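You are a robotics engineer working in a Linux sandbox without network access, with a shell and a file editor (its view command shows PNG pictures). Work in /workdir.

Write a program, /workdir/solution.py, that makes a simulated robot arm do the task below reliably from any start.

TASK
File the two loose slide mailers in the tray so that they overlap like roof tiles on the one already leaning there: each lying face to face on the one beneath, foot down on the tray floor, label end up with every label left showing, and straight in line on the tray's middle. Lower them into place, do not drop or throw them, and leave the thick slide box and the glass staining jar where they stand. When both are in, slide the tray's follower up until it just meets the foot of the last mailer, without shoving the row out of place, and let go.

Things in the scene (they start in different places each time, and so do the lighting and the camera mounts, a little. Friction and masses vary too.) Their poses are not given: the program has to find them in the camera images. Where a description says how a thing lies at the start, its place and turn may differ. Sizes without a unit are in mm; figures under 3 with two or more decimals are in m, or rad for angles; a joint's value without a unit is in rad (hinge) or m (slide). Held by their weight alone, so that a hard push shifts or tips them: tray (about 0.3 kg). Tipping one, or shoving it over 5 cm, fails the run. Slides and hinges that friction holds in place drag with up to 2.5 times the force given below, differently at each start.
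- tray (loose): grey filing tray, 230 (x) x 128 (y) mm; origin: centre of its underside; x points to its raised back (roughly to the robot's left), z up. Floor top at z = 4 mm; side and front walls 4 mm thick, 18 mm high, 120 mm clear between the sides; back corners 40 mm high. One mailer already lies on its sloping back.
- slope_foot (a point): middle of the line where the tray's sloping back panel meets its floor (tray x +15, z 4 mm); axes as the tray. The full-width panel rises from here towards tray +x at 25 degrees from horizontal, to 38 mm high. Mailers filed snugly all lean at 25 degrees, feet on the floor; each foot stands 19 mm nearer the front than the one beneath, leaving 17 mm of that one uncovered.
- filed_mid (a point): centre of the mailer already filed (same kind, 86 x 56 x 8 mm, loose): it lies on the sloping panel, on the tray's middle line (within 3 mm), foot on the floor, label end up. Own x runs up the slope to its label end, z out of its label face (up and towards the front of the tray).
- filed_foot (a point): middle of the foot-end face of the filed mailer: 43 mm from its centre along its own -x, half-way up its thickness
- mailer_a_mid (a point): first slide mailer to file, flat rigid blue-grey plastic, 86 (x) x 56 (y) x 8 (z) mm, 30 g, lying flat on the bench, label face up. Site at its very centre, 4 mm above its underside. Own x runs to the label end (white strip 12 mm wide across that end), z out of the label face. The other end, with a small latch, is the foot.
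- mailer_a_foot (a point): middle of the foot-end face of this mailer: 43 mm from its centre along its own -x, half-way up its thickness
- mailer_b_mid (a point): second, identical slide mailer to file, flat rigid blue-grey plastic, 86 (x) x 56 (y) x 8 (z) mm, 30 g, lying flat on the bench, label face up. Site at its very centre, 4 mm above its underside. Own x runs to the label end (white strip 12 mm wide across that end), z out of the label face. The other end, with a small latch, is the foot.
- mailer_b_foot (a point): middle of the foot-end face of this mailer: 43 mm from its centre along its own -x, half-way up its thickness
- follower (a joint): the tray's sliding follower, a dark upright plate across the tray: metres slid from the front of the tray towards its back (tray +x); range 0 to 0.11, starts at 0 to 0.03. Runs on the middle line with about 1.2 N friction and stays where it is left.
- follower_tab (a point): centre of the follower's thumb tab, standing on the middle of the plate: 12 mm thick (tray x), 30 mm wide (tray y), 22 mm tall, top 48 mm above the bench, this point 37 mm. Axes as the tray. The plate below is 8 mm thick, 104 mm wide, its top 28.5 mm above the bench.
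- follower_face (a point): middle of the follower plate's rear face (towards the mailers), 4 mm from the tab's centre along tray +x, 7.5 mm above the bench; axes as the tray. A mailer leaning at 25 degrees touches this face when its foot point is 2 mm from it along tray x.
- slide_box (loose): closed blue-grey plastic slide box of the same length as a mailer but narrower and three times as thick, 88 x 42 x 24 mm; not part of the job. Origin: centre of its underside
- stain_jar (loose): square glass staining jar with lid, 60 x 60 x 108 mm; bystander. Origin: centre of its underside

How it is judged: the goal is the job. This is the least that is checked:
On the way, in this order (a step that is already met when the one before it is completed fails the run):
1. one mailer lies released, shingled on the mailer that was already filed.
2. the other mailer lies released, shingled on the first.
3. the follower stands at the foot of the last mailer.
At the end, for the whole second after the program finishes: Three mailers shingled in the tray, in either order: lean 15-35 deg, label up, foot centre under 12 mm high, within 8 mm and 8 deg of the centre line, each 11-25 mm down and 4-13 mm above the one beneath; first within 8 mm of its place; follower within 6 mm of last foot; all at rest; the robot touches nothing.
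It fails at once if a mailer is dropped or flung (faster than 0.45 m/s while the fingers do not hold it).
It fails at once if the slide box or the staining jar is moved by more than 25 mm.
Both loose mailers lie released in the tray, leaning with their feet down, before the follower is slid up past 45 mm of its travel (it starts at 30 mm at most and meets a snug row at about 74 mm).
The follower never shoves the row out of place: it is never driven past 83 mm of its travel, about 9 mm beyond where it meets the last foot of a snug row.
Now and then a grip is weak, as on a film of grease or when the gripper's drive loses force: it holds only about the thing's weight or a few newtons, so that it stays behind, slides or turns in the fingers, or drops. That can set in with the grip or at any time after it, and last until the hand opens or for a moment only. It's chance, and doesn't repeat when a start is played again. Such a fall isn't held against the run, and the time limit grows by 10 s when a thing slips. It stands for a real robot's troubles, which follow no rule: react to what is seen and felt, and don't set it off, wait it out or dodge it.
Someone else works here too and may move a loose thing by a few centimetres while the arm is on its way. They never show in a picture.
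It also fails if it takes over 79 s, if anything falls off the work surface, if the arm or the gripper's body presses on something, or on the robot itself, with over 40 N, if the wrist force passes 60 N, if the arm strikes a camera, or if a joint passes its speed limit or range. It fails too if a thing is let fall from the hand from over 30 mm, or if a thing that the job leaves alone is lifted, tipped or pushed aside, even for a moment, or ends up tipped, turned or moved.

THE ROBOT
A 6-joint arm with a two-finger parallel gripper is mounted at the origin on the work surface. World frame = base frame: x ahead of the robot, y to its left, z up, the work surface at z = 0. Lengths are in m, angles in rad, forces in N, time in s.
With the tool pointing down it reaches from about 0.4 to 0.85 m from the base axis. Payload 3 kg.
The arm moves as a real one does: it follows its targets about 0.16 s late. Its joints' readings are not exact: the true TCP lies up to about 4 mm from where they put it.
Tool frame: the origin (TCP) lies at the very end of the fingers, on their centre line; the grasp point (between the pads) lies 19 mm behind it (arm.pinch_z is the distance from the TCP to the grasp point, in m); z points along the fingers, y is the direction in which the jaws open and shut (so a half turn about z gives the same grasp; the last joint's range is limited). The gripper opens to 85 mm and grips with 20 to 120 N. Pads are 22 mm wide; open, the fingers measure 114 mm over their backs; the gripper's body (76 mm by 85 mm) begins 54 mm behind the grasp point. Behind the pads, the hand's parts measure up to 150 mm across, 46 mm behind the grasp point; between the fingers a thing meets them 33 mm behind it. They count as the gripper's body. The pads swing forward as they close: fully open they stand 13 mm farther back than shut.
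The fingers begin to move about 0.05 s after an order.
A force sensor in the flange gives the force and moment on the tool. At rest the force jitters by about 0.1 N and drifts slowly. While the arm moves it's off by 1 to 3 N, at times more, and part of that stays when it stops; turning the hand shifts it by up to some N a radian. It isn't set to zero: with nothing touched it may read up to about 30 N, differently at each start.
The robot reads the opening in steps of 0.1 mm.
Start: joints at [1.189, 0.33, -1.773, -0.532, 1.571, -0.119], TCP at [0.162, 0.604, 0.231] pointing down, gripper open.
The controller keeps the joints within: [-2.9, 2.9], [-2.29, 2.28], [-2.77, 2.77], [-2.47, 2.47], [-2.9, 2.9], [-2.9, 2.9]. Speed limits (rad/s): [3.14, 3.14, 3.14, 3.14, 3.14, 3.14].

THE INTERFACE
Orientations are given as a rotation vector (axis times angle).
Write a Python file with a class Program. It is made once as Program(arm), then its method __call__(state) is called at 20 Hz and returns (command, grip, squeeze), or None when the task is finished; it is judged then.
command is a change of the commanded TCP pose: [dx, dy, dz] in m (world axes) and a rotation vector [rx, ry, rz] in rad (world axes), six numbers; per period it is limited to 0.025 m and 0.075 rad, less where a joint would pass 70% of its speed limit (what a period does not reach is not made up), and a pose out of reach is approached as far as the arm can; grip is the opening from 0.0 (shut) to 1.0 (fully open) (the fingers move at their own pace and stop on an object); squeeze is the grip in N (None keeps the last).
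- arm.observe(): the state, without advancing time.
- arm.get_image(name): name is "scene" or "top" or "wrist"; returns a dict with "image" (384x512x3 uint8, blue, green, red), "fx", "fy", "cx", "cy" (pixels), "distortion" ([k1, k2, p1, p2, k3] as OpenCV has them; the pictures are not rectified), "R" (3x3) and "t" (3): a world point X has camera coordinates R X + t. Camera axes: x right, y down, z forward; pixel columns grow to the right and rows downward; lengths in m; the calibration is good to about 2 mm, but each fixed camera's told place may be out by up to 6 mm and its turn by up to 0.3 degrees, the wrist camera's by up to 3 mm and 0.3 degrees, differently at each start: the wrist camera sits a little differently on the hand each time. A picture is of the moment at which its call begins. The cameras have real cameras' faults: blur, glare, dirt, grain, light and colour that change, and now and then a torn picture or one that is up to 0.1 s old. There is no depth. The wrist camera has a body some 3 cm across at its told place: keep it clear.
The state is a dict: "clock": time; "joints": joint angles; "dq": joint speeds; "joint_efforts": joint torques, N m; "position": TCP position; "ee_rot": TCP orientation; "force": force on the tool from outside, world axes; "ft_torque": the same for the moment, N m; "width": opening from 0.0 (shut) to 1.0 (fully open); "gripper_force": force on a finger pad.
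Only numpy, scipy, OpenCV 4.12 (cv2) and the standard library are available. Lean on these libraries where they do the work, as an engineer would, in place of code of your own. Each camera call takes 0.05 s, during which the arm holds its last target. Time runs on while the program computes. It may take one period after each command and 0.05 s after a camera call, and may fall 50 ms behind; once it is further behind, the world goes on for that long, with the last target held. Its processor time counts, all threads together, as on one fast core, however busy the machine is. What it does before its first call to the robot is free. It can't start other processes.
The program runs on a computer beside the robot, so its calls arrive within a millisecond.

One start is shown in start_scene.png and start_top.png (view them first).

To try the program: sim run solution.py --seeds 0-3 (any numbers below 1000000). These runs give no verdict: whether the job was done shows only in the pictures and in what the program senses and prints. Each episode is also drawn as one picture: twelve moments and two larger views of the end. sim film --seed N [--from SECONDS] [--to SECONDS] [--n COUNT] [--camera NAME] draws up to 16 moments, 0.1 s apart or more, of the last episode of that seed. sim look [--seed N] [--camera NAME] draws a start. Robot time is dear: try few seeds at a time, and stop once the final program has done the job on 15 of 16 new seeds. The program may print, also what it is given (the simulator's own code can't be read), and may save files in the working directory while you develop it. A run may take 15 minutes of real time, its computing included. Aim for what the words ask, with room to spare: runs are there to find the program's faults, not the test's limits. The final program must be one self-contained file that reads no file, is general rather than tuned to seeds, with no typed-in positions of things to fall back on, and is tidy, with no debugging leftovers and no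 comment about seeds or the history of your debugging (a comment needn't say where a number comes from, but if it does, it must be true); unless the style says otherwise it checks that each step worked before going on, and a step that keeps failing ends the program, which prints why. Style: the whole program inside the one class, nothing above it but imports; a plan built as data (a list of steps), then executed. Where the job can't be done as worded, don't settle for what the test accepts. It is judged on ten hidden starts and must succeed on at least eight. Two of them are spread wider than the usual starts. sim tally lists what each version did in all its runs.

View /workdir/start_scene.png

View /workdir/start_top.png

```bash
cd /workdir; ls -la; sim --help; sim run --help; sim look --help; sim film --help; nproc; python3 -c "import cv2,scipy,numpy;print(cv2.__version__,scipy.__version__,numpy.__version__)"
```

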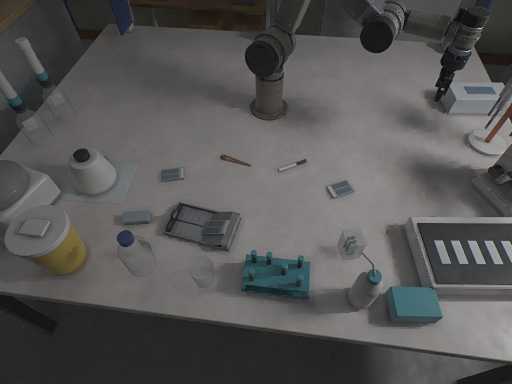

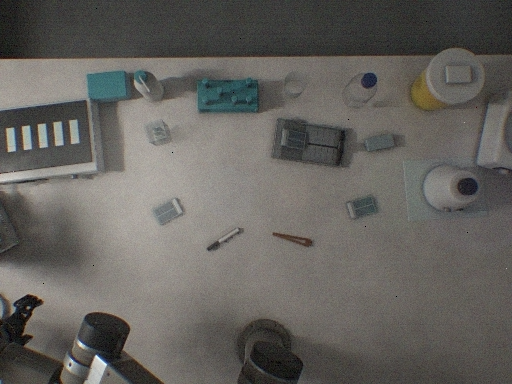

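```text
total 608
drwxr-xr-x  3 agent agent   4096 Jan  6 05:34 .
drwxr-xr-x 23 root  root    4096 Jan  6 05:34 ..
drwxr-xr-x  2 agent agent   4096 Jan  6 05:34 pics
-rw-r--r--  1 agent agent 242707 Jan  1  1970 start_scene.png
-rw-r--r--  1 agent agent 360903 Jan  1  1970 start_top.png
usage: sim [-h] {run,look,film,tally} ...

positional arguments:
  {run,look,film,tally}

options:
  -h, --help            show this help message and exit
usage: sim run [-h] [--seeds SEEDS] [--film] program

positional arguments:
  program

options:
  -h, --help     show this help message and exit
  --seeds SEEDS
  --film
usage: sim look [-h] [--seed SEED] [--camera CAMERA]

options:
  -h, --help       show this help message and exit
  --seed SEED
  --camera CAMERA
usage: sim film [-h] [--seed SEED] [--from START] [--to STOP] [--n N]
                [--camera CAMERA]

options:
  -h, --help       show this help message and exit
  --seed SEED
  --from START
  --to STOP
  --n N
  --camera CAMERA
4
4.12.0 1.16.1 2.3.5
```

```bash
cd /workdir; for s in 0 1 2 3 4 5; do sim look --seed $s --camera top; done; sim look --seed 0 --camera wrist; ls pics; sim tally
cat > probe0.py <<'E'
import numpy as np, pickle
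class Program:
    def __init__(s, arm):
        s.arm=arm
    def __call__(s, st):
        np.set_printoptions(precision=4,suppress=True)
        print(st, s.arm.pinch_z, [a for a in dir(s.arm) if not a.startswith('_')])
        for n in ('top','scene','wrist'):
            im=s.arm.get_image(n)
            print(n,{k:v for k,v in im.items() if k!='image'}, -np.array(im['R']).T@np.array(im['t']))
        return None
E
sim run probe0.py --seeds 0
```

```text
picture: /workdir/pics/look_1.png
picture: /workdir/pics/look_2.png
picture: /workdir/pics/look_3.png
picture: /workdir/pics/look_4.png
picture: /workdir/pics/look_5.png
picture: /workdir/pics/look_6.png
picture: /workdir/pics/look_7.png
look_1.png
look_2.png
look_3.png
look_4.png
look_5.png
look_6.png
look_7.png
no runs yet
seed 0: ran (1.45 s)
  peaks (forces smoothed over 0.04 s; joint_speed as a share of its limit): {'wrist_N': 0.02, 'joint_speed': 0.0}
  printed:
    {'clock': 0.0, 'joints': array([ 1.189 ,  0.3304, -1.7732, -0.5317,  1.5708, -0.1191]), 'dq': array([ 0.0008, -0.0003, -0.0011, -0.0007, -0.001 ,  0.0002]), 'joint_efforts': array([  0.0029, -49.2519,  22.9957,  -5.6411,   0.0002,   0.0014]), 'position': array([0.1623, 0.6033, 0.2308]), 'ee_rot': array([ 2.4929,  1.9109, -0.0016]), 'force': array([  4.4306,   8.1606, -13.6463]), 'ft_torque': array([ 0.2094, -0.2649, -0.0891]), 'gripper_force': 0.0, 'width': 1.0006440281030444} 0.0187 ['PlanningError', 'get_image', 'observe', 'pinch_z']
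    top {'fx': 394.952, 'fy': 394.952, 'cx': 253.036, 'cy': 173.66, 'distortion': array([0., 0., 0., 0., 0.]), 'R': array([[-0.0074, -1.    ,  0.0019],
           [-0.9974,  0.0072, -0.0717],
           [ 0.0717, -0.0024, -0.9974]]), 't': array([0.0085, 0.5372, 1.2382])} [0.4472 0.0076 1.2735]
    scene {'fx': 329.74399999999997, 'fy': 329.74399999999997, 'cx': 255.5, 'cy': 191.5, 'distortion': array([-0.,  0.,  0.,  0.,  0.]), 'R': array([[-0.1522,  0.9883,  0.0063],
           [ 0.7993,  0.1268, -0.5874],
           [-0.5813, -0.0843, -0.8093]]), 't': array([ 0.0585, -0.39  ,  1.4837])} [1.1832 0.1168 0.9713]
    wrist {'fx': 216.608, 'fy': 231.52, 'cx': 252.14, 'cy': 189.1, 'distortion': array([0., 0., 0., 0., 0.]), 'R': array([[ 0.9657, -0.2595,  0.0001],
           [-0.2502, -0.9312,  0.2652],
           [-0.0688, -0.2561, -0.9642]]), 't': array([0.0125, 0.5672, 0.5435])} [0.1672 0.6706 0.3736]
1 run
```

```bash
cd /workdir; python3 -c "
import cv2,numpy as np
I=[cv2.imread(f'pics/look_{i}.png') for i in range(1,8)]
print([i.shape for i in I])
cv2.imwrite('m.png',np.vstack([np.hstack(I[:3]),np.hstack(I[3:6])]))"; ls pics
```

View /workdir/m.png

View /workdir/pics/look_7.png

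```text
[(384, 512, 3), (384, 512, 3), (384, 512, 3), (384, 512, 3), (384, 512, 3), (384, 512, 3), (384, 512, 3)]
look_1.png
look_2.png
look_3.png
look_4.png
look_5.png
look_6.png
look_7.png
```

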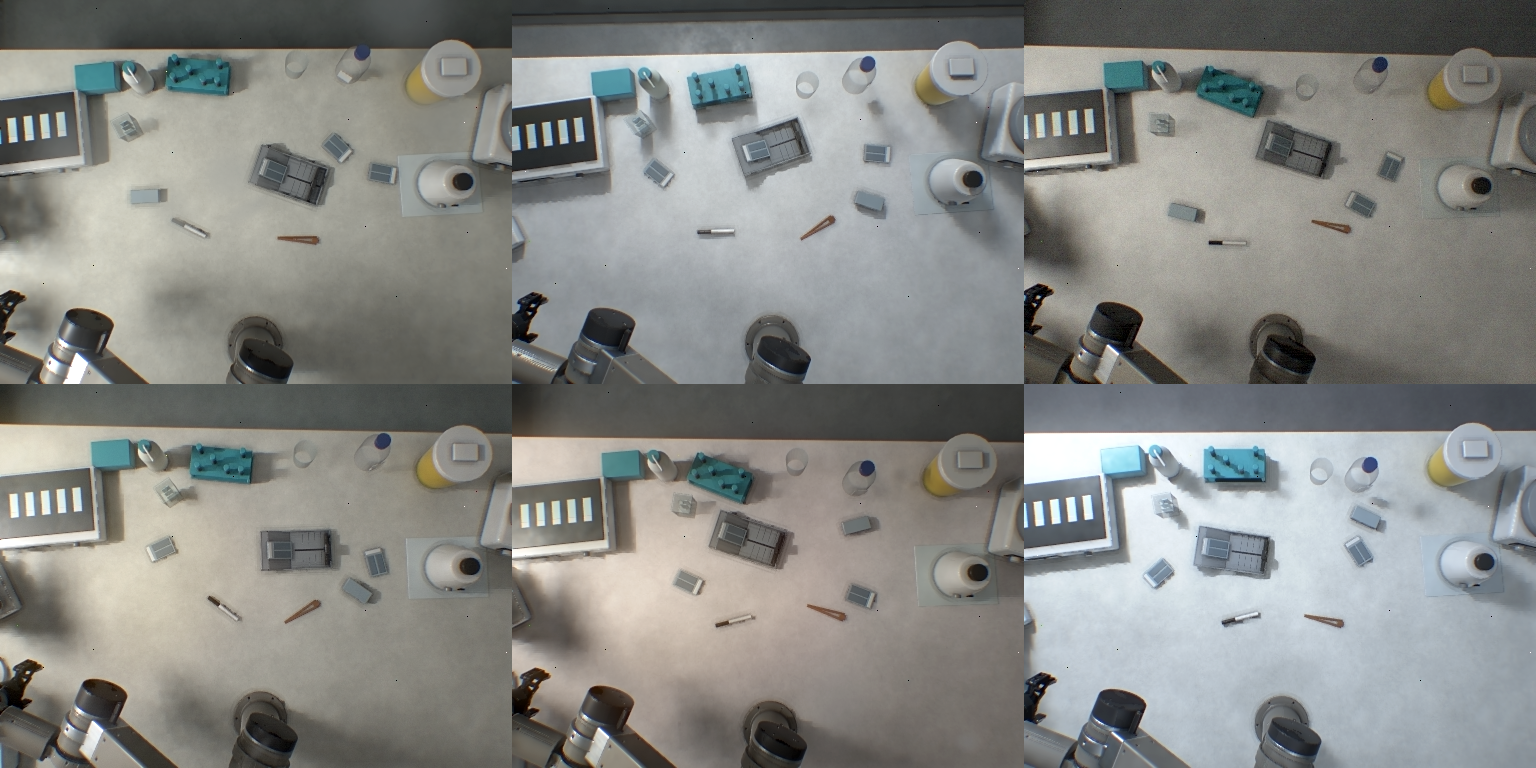

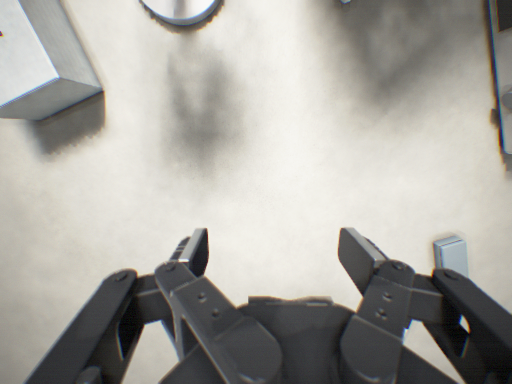

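```bash
cd /workdir; mkdir -p data; cat > probe1.py <<'E'
import numpy as np, pickle
from scipy.spatial.transform import Rotation as Ro
class Program:
    def __init__(s, arm):
        s.arm=arm; s.g=s.run(); s.grip=1.0; s.log=[]
    def __call__(s, st):
        s.st=st
        return next(s.g,None)
    def snap(s,n,tag):
        im=s.arm.get_image(n); im['st']=s.arm.observe(); im['tag']=tag; s.log.append(im); return im
    def down(s,yaw,tilt=0):
        return Ro.from_euler('z',yaw)*Ro.from_euler('y',-tilt)*Ro.from_euler('x',np.pi)
    def move(s,p,R,T):
        p0,R0=s.p.copy(),s.R; rv=(R*R0.inv()).as_rotvec(); n=int(T*20); l=0
        for i in range(1,n+1):
            u=(1-np.cos(np.pi*i/n))/2
            yield np.r_[(p-p0)*(u-l),rv*(u-l)],s.grip,30
            l=u
        s.p,s.R=np.array(p),R
        for i in range(10):
            yield np.zeros(6),s.grip,30
            if i in(2,4,6,9): print(i,np.round((s.st['position']-p)*1e3,2),end=' ')
        print(np.round(s.st['joints'],2),np.round(s.st['force'],1),s.st['width'])
    def run(s):
        s.p=np.array(s.st['position']); s.R=Ro.from_rotvec(s.st['ee_rot'])
        im=s.snap('top','top'); s.snap('scene','scene')
        def w(u,v,z):
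            c=-im['R'].T@im['t']; d=im['R'].T@[(u-im['cx'])/im['fx'],(v-im['cy'])/im['fy'],1]; q=c-d*c[2]/d[2]; q[2]=z; return q
        T=w(290,175,.16); ty=np.radians(75)
        yield from s.move(w(145,196,.2),s.down(.5),1.5); s.snap('wrist','box')
        yield from s.move(T,s.down(ty),1.5); s.snap('wrist','tray')
        ax=np.array([np.cos(ty),np.sin(ty),0])
        yield from s.move(T-ax*.06-[0,0,.07],s.down(ty),1); s.snap('wrist','tray')
        s.grip=56/85
        yield from s.move(T+ax*.01-[0,0,.09],s.down(ty,.436),1); s.snap('wrist','tray')
        s.grip=0
        yield from s.move(T-[.04,0,.08],s.down(ty-1.57),2); s.snap('wrist','tray')
        s.grip=1
        yield from s.move(T+ax*.01-[0,0,.09],s.down(ty-3.14,-.436),2); s.snap('wrist','tray')
        yield from s.move(w(338,147,.1)-[.03,0,0],s.down(0),2.5); s.snap('wrist','m')
        yield from s.move(w(382,173,.04),s.down(-1.57),2); s.snap('wrist','m')
        pickle.dump(s.log,open('data/p1.pkl','wb'))
E
sim run probe1.py --seeds 0; python3 -c "
import cv2,numpy as np,pickle
L=pickle.load(open('data/p1.pkl','rb'))
I=[cv2.resize(l['image'],None,fx=1.75,fy=1.75,interpolation=cv2.INTER_CUBIC) for l in L[2:]]
cv2.imwrite('m.png',np.vstack([np.hstack(I[:2]),np.hstack(I[2:4])]))
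cv2.imwrite('m2.png',np.vstack([np.hstack(I[4:6]),np.hstack(I[6:8])]))
print([l['distortion'] for l in L[:3]])"
```

View /workdir/m.png

View /workdir/m2.png

```text
seed 0: ran (19.3 s)
  peaks (forces smoothed over 0.04 s; joint_speed as a share of its limit): {'wrist_N': 1.38, 'joint_speed': 0.56}
  printed:
    2 [-3.23  1.18  1.14] 4 [-1.36  0.31  0.79] 6 [-0.7   0.21  0.6 ] 9 [-0.3   0.25  0.54] [ 0.52  0.29 -1.95 -0.67  1.57  0.02] [  8.5   5.8 -14.2] 1.0006440281030444
    2 [-1.06  2.97  0.61] 4 [-0.55  0.89  0.55] 6 [-0.29  0.3   0.54] 9 [-0.11  0.1   0.57] [-0.35  0.28 -2.14 -0.85  1.57 -1.66] [  3.8   9.  -13.7] 1.0006440281030444
    2 [0.8  0.64 1.81] 4 [0.46 0.23 1.05] 6 [0.33 0.19 0.81] 9 [0.22 0.18 0.71] [-0.46  0.47 -2.19 -1.1   1.57 -1.77] [  4.2   8.3 -13.8] 1.0006440281030444
    2 [-2.15  0.27 -0.44] 4 [-1.42  0.72 -0.29] 6 [-0.76  0.6   0.07] 9 [-0.28  0.4   0.37] [-0.51  0.53 -2.19 -1.03  1.99 -1.84] [  4.    8.2 -11.4] 0.659192037470726
    2 [-1.5  -1.65 -2.6 ] 4 [-0.91 -0.94 -1.31] 6 [-0.48 -0.38 -0.51] 9 [-0.12  0.1   0.11] [-0.38  0.45 -2.33 -1.21  1.57 -0.11] [  9.3   0.4 -14. ] 0.0
    2 [2.71 1.58 4.18] 4 [1.63 1.04 2.62] 6 [0.97 0.6  1.73] 9 [0.42 0.26 1.  ] [-0.5   0.53 -2.19 -1.03  1.99  1.3 ] [  2.   -2.9 -16.2] 1.0006440281030444
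    2 [-1.31  1.97 -1.02] 4 [-0.74  1.19 -0.4 ] 6 [-0.39  0.81 -0.03] 9 [-0.16  0.49  0.26] [-0.54  0.63 -1.81 -0.87  1.57 -0.54] [  9.1   2.4 -13.9] 1.0006440281030444
    2 [0.18 0.67 0.7 ] 4 [0.09 0.33 0.61] 6 [0.11 0.27 0.58] 9 [0.11 0.24 0.59] [-0.76  0.81 -1.73 -0.96  1.57  0.81] [  3.2  -3.7 -14.2] 1.0006440281030444
seed 0 drawn, picture: /workdir/pics/film_2_0.png
1 run
[array([0., 0., 0., 0., 0.]), array([-0.,  0.,  0.,  0.,  0.]), array([0., 0., 0., 0., 0.])]
```

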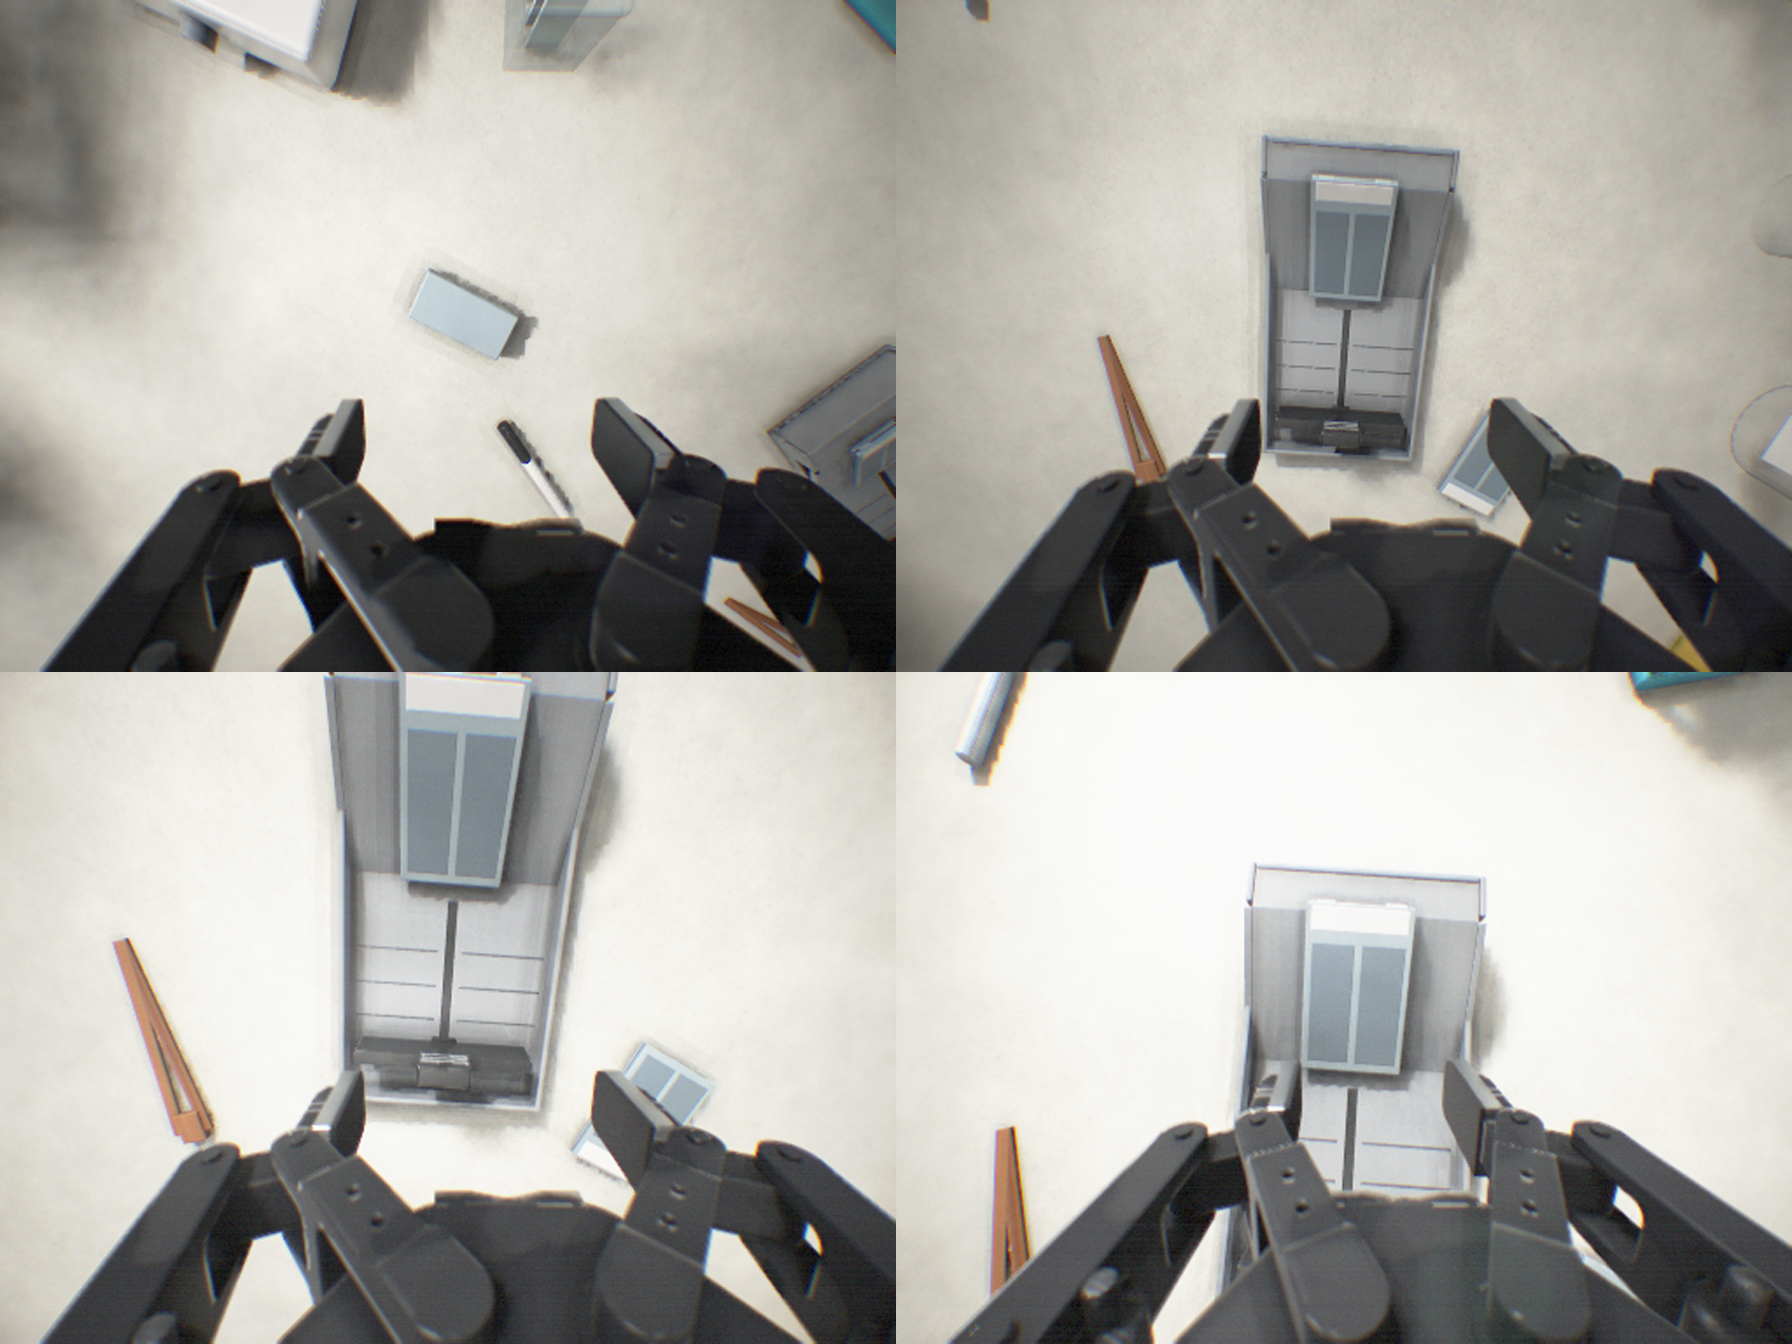

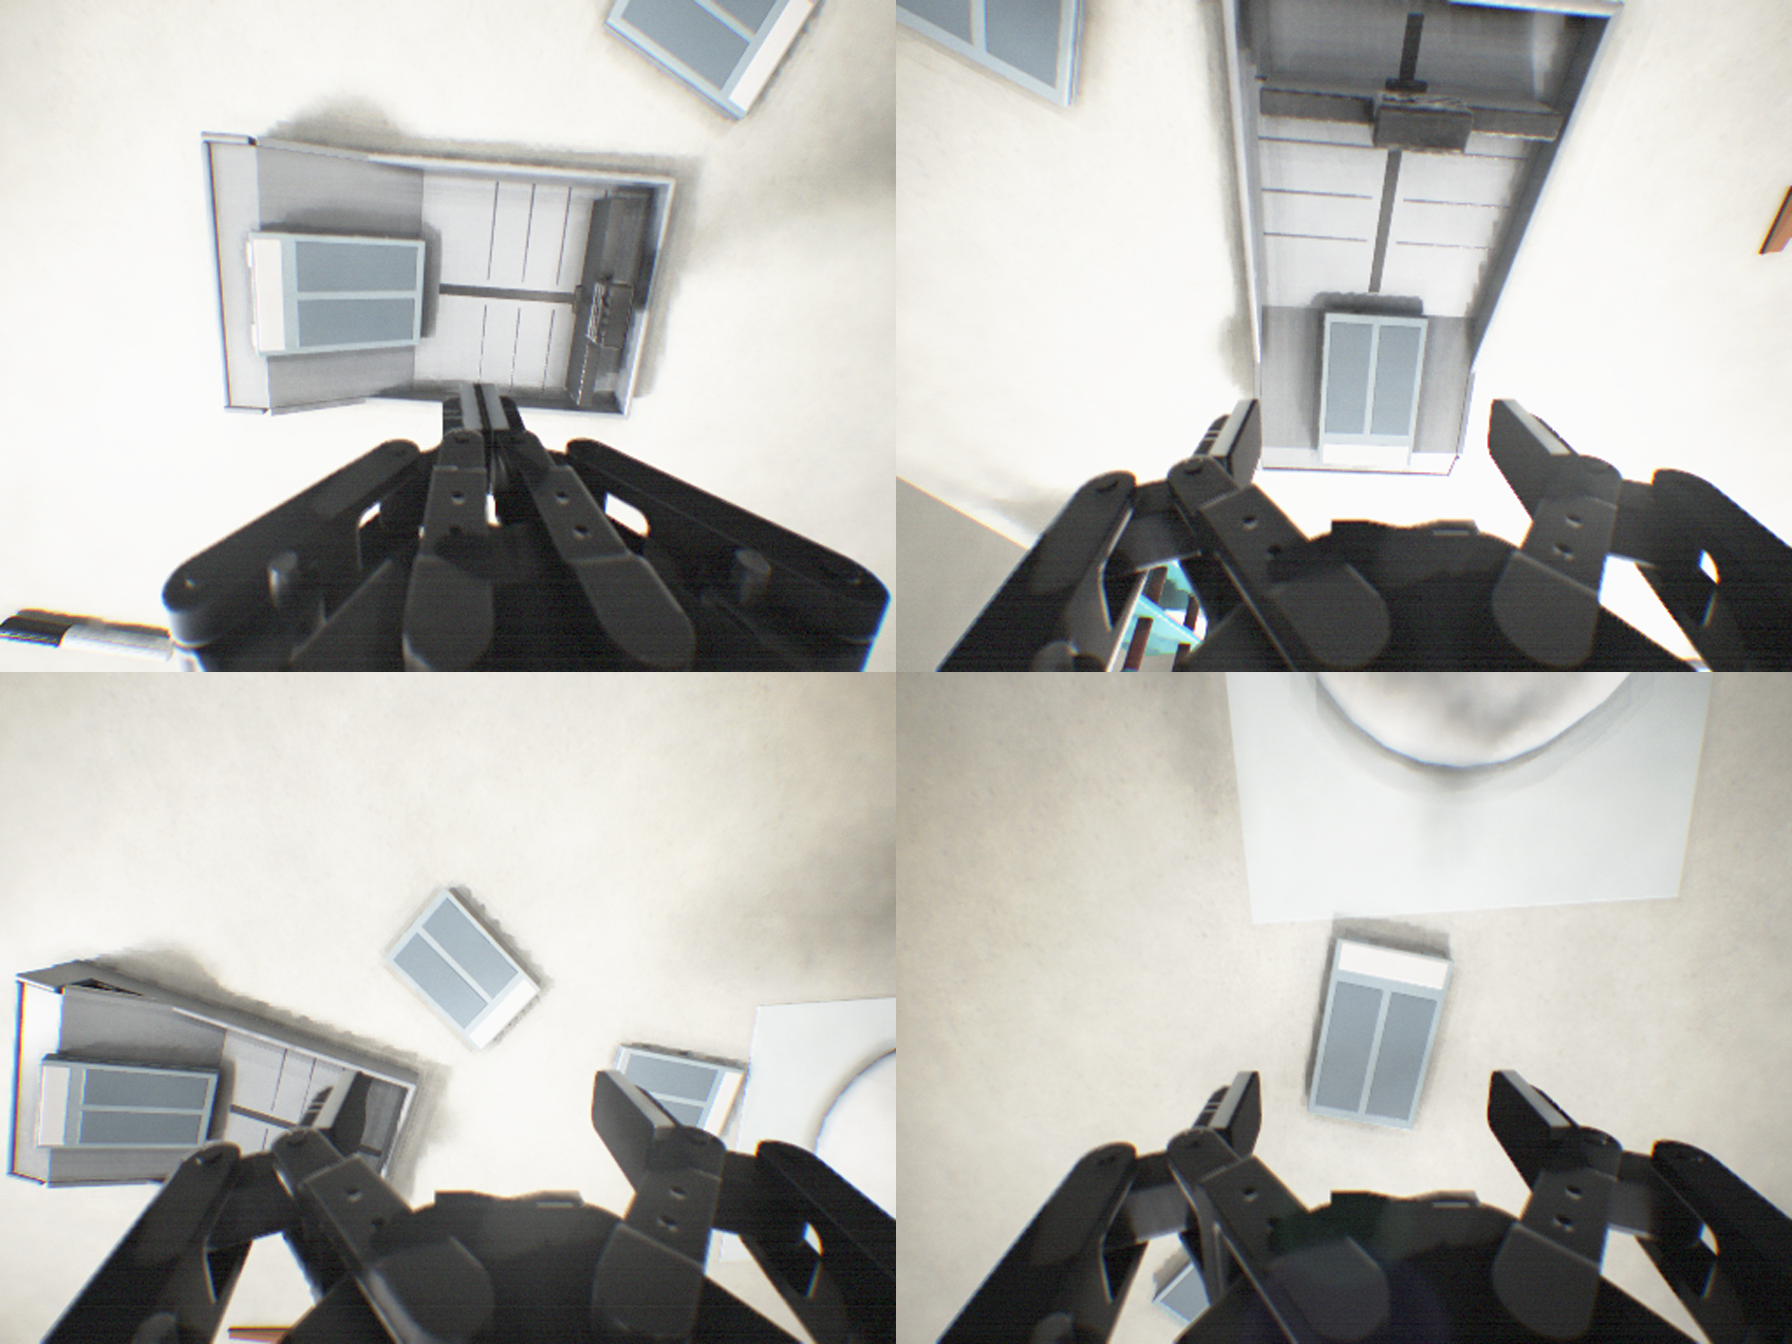

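```bash
cd /workdir; cat > rect.py <<'E'
import cv2,numpy as np,pickle
from scipy.spatial.transform import Rotation as Ro
L=pickle.load(open('data/p1.pkl','rb'))
def w(im,u,v,z):
    c=-im['R'].T@im['t']; d=im['R'].T@[(u-im['cx'])/im['fx'],(v-im['cy'])/im['fy'],1]; return c+d*(z-c[2])/d[2]
def rect(im,o,R,hx,hy,s):
    x,y=np.meshgrid(np.arange(-hx*s,hx*s)/s,-np.arange(-hy*s,hy*s)/s)
    P=np.stack([x,y,0*x],-1)/1e3@R.T+o; C=P@im['R'].T+im['t']
    I=cv2.remap(im['image'],(C[...,0]/C[...,2]*im['fx']+im['cx']).astype('f4'),(C[...,1]/C[...,2]*im['fy']+im['cy']).astype('f4'),cv2.INTER_CUBIC)
    for a in range(-hx//10*10,hx,10):
        for b in range(-hy//10*10,hy,10): cv2.circle(I,((a+hx)*s,(b+hy)*s),3 if a==0 or b==0 else 1,(0,0,255),-1)
        cv2.putText(I,str(a),((a+hx)*s-10,12),0,.4,(255,0,0))
    return I
if __name__=='__main__':
    f=lambda u,v:((u%896+.5)/1.75-.5,(v%672+.5)/1.75-.5)
    im=L[9]; C=np.array([w(im,*f(*p),.008) for p in[(1339,938),(1453,958),(1413,1129),(1309,1113)]]); print(np.linalg.norm(C-np.roll(C,1,0),axis=1))
    d=C[0]+C[1]-C[2]-C[3]; A=rect(im,C.mean(0),Ro.from_euler('z',np.arctan2(d[1],d[0])).as_matrix(),65,40,12)
    im=L[6]; a=w(im,*f(440,289),.004); b=w(im,*f(572,297),.004); d=(a-b)/np.linalg.norm(a-b); sf=w(im,*f(423,200),.004)
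    o=a+d*((sf-a)@d-.015); R=Ro.from_euler('z',np.arctan2(d[1],d[0])).as_matrix(); print(o,d)
    cv2.imwrite('m.png',np.vstack([A,rect(im,o,R,130,75,6)]))
    cv2.imwrite('m2.png',np.vstack([rect(L[4],o,R,130,75,6),rect(L[7],o,R,130,75,6)]))
E
python3 rect.py
```

View /workdir/m.png

View /workdir/m2.png

```text
[0.08568002 0.05383484 0.0856001  0.05508475]
[ 0.52491385 -0.11227511  0.004     ] [0.3126439  0.94987041 0.        ]
```

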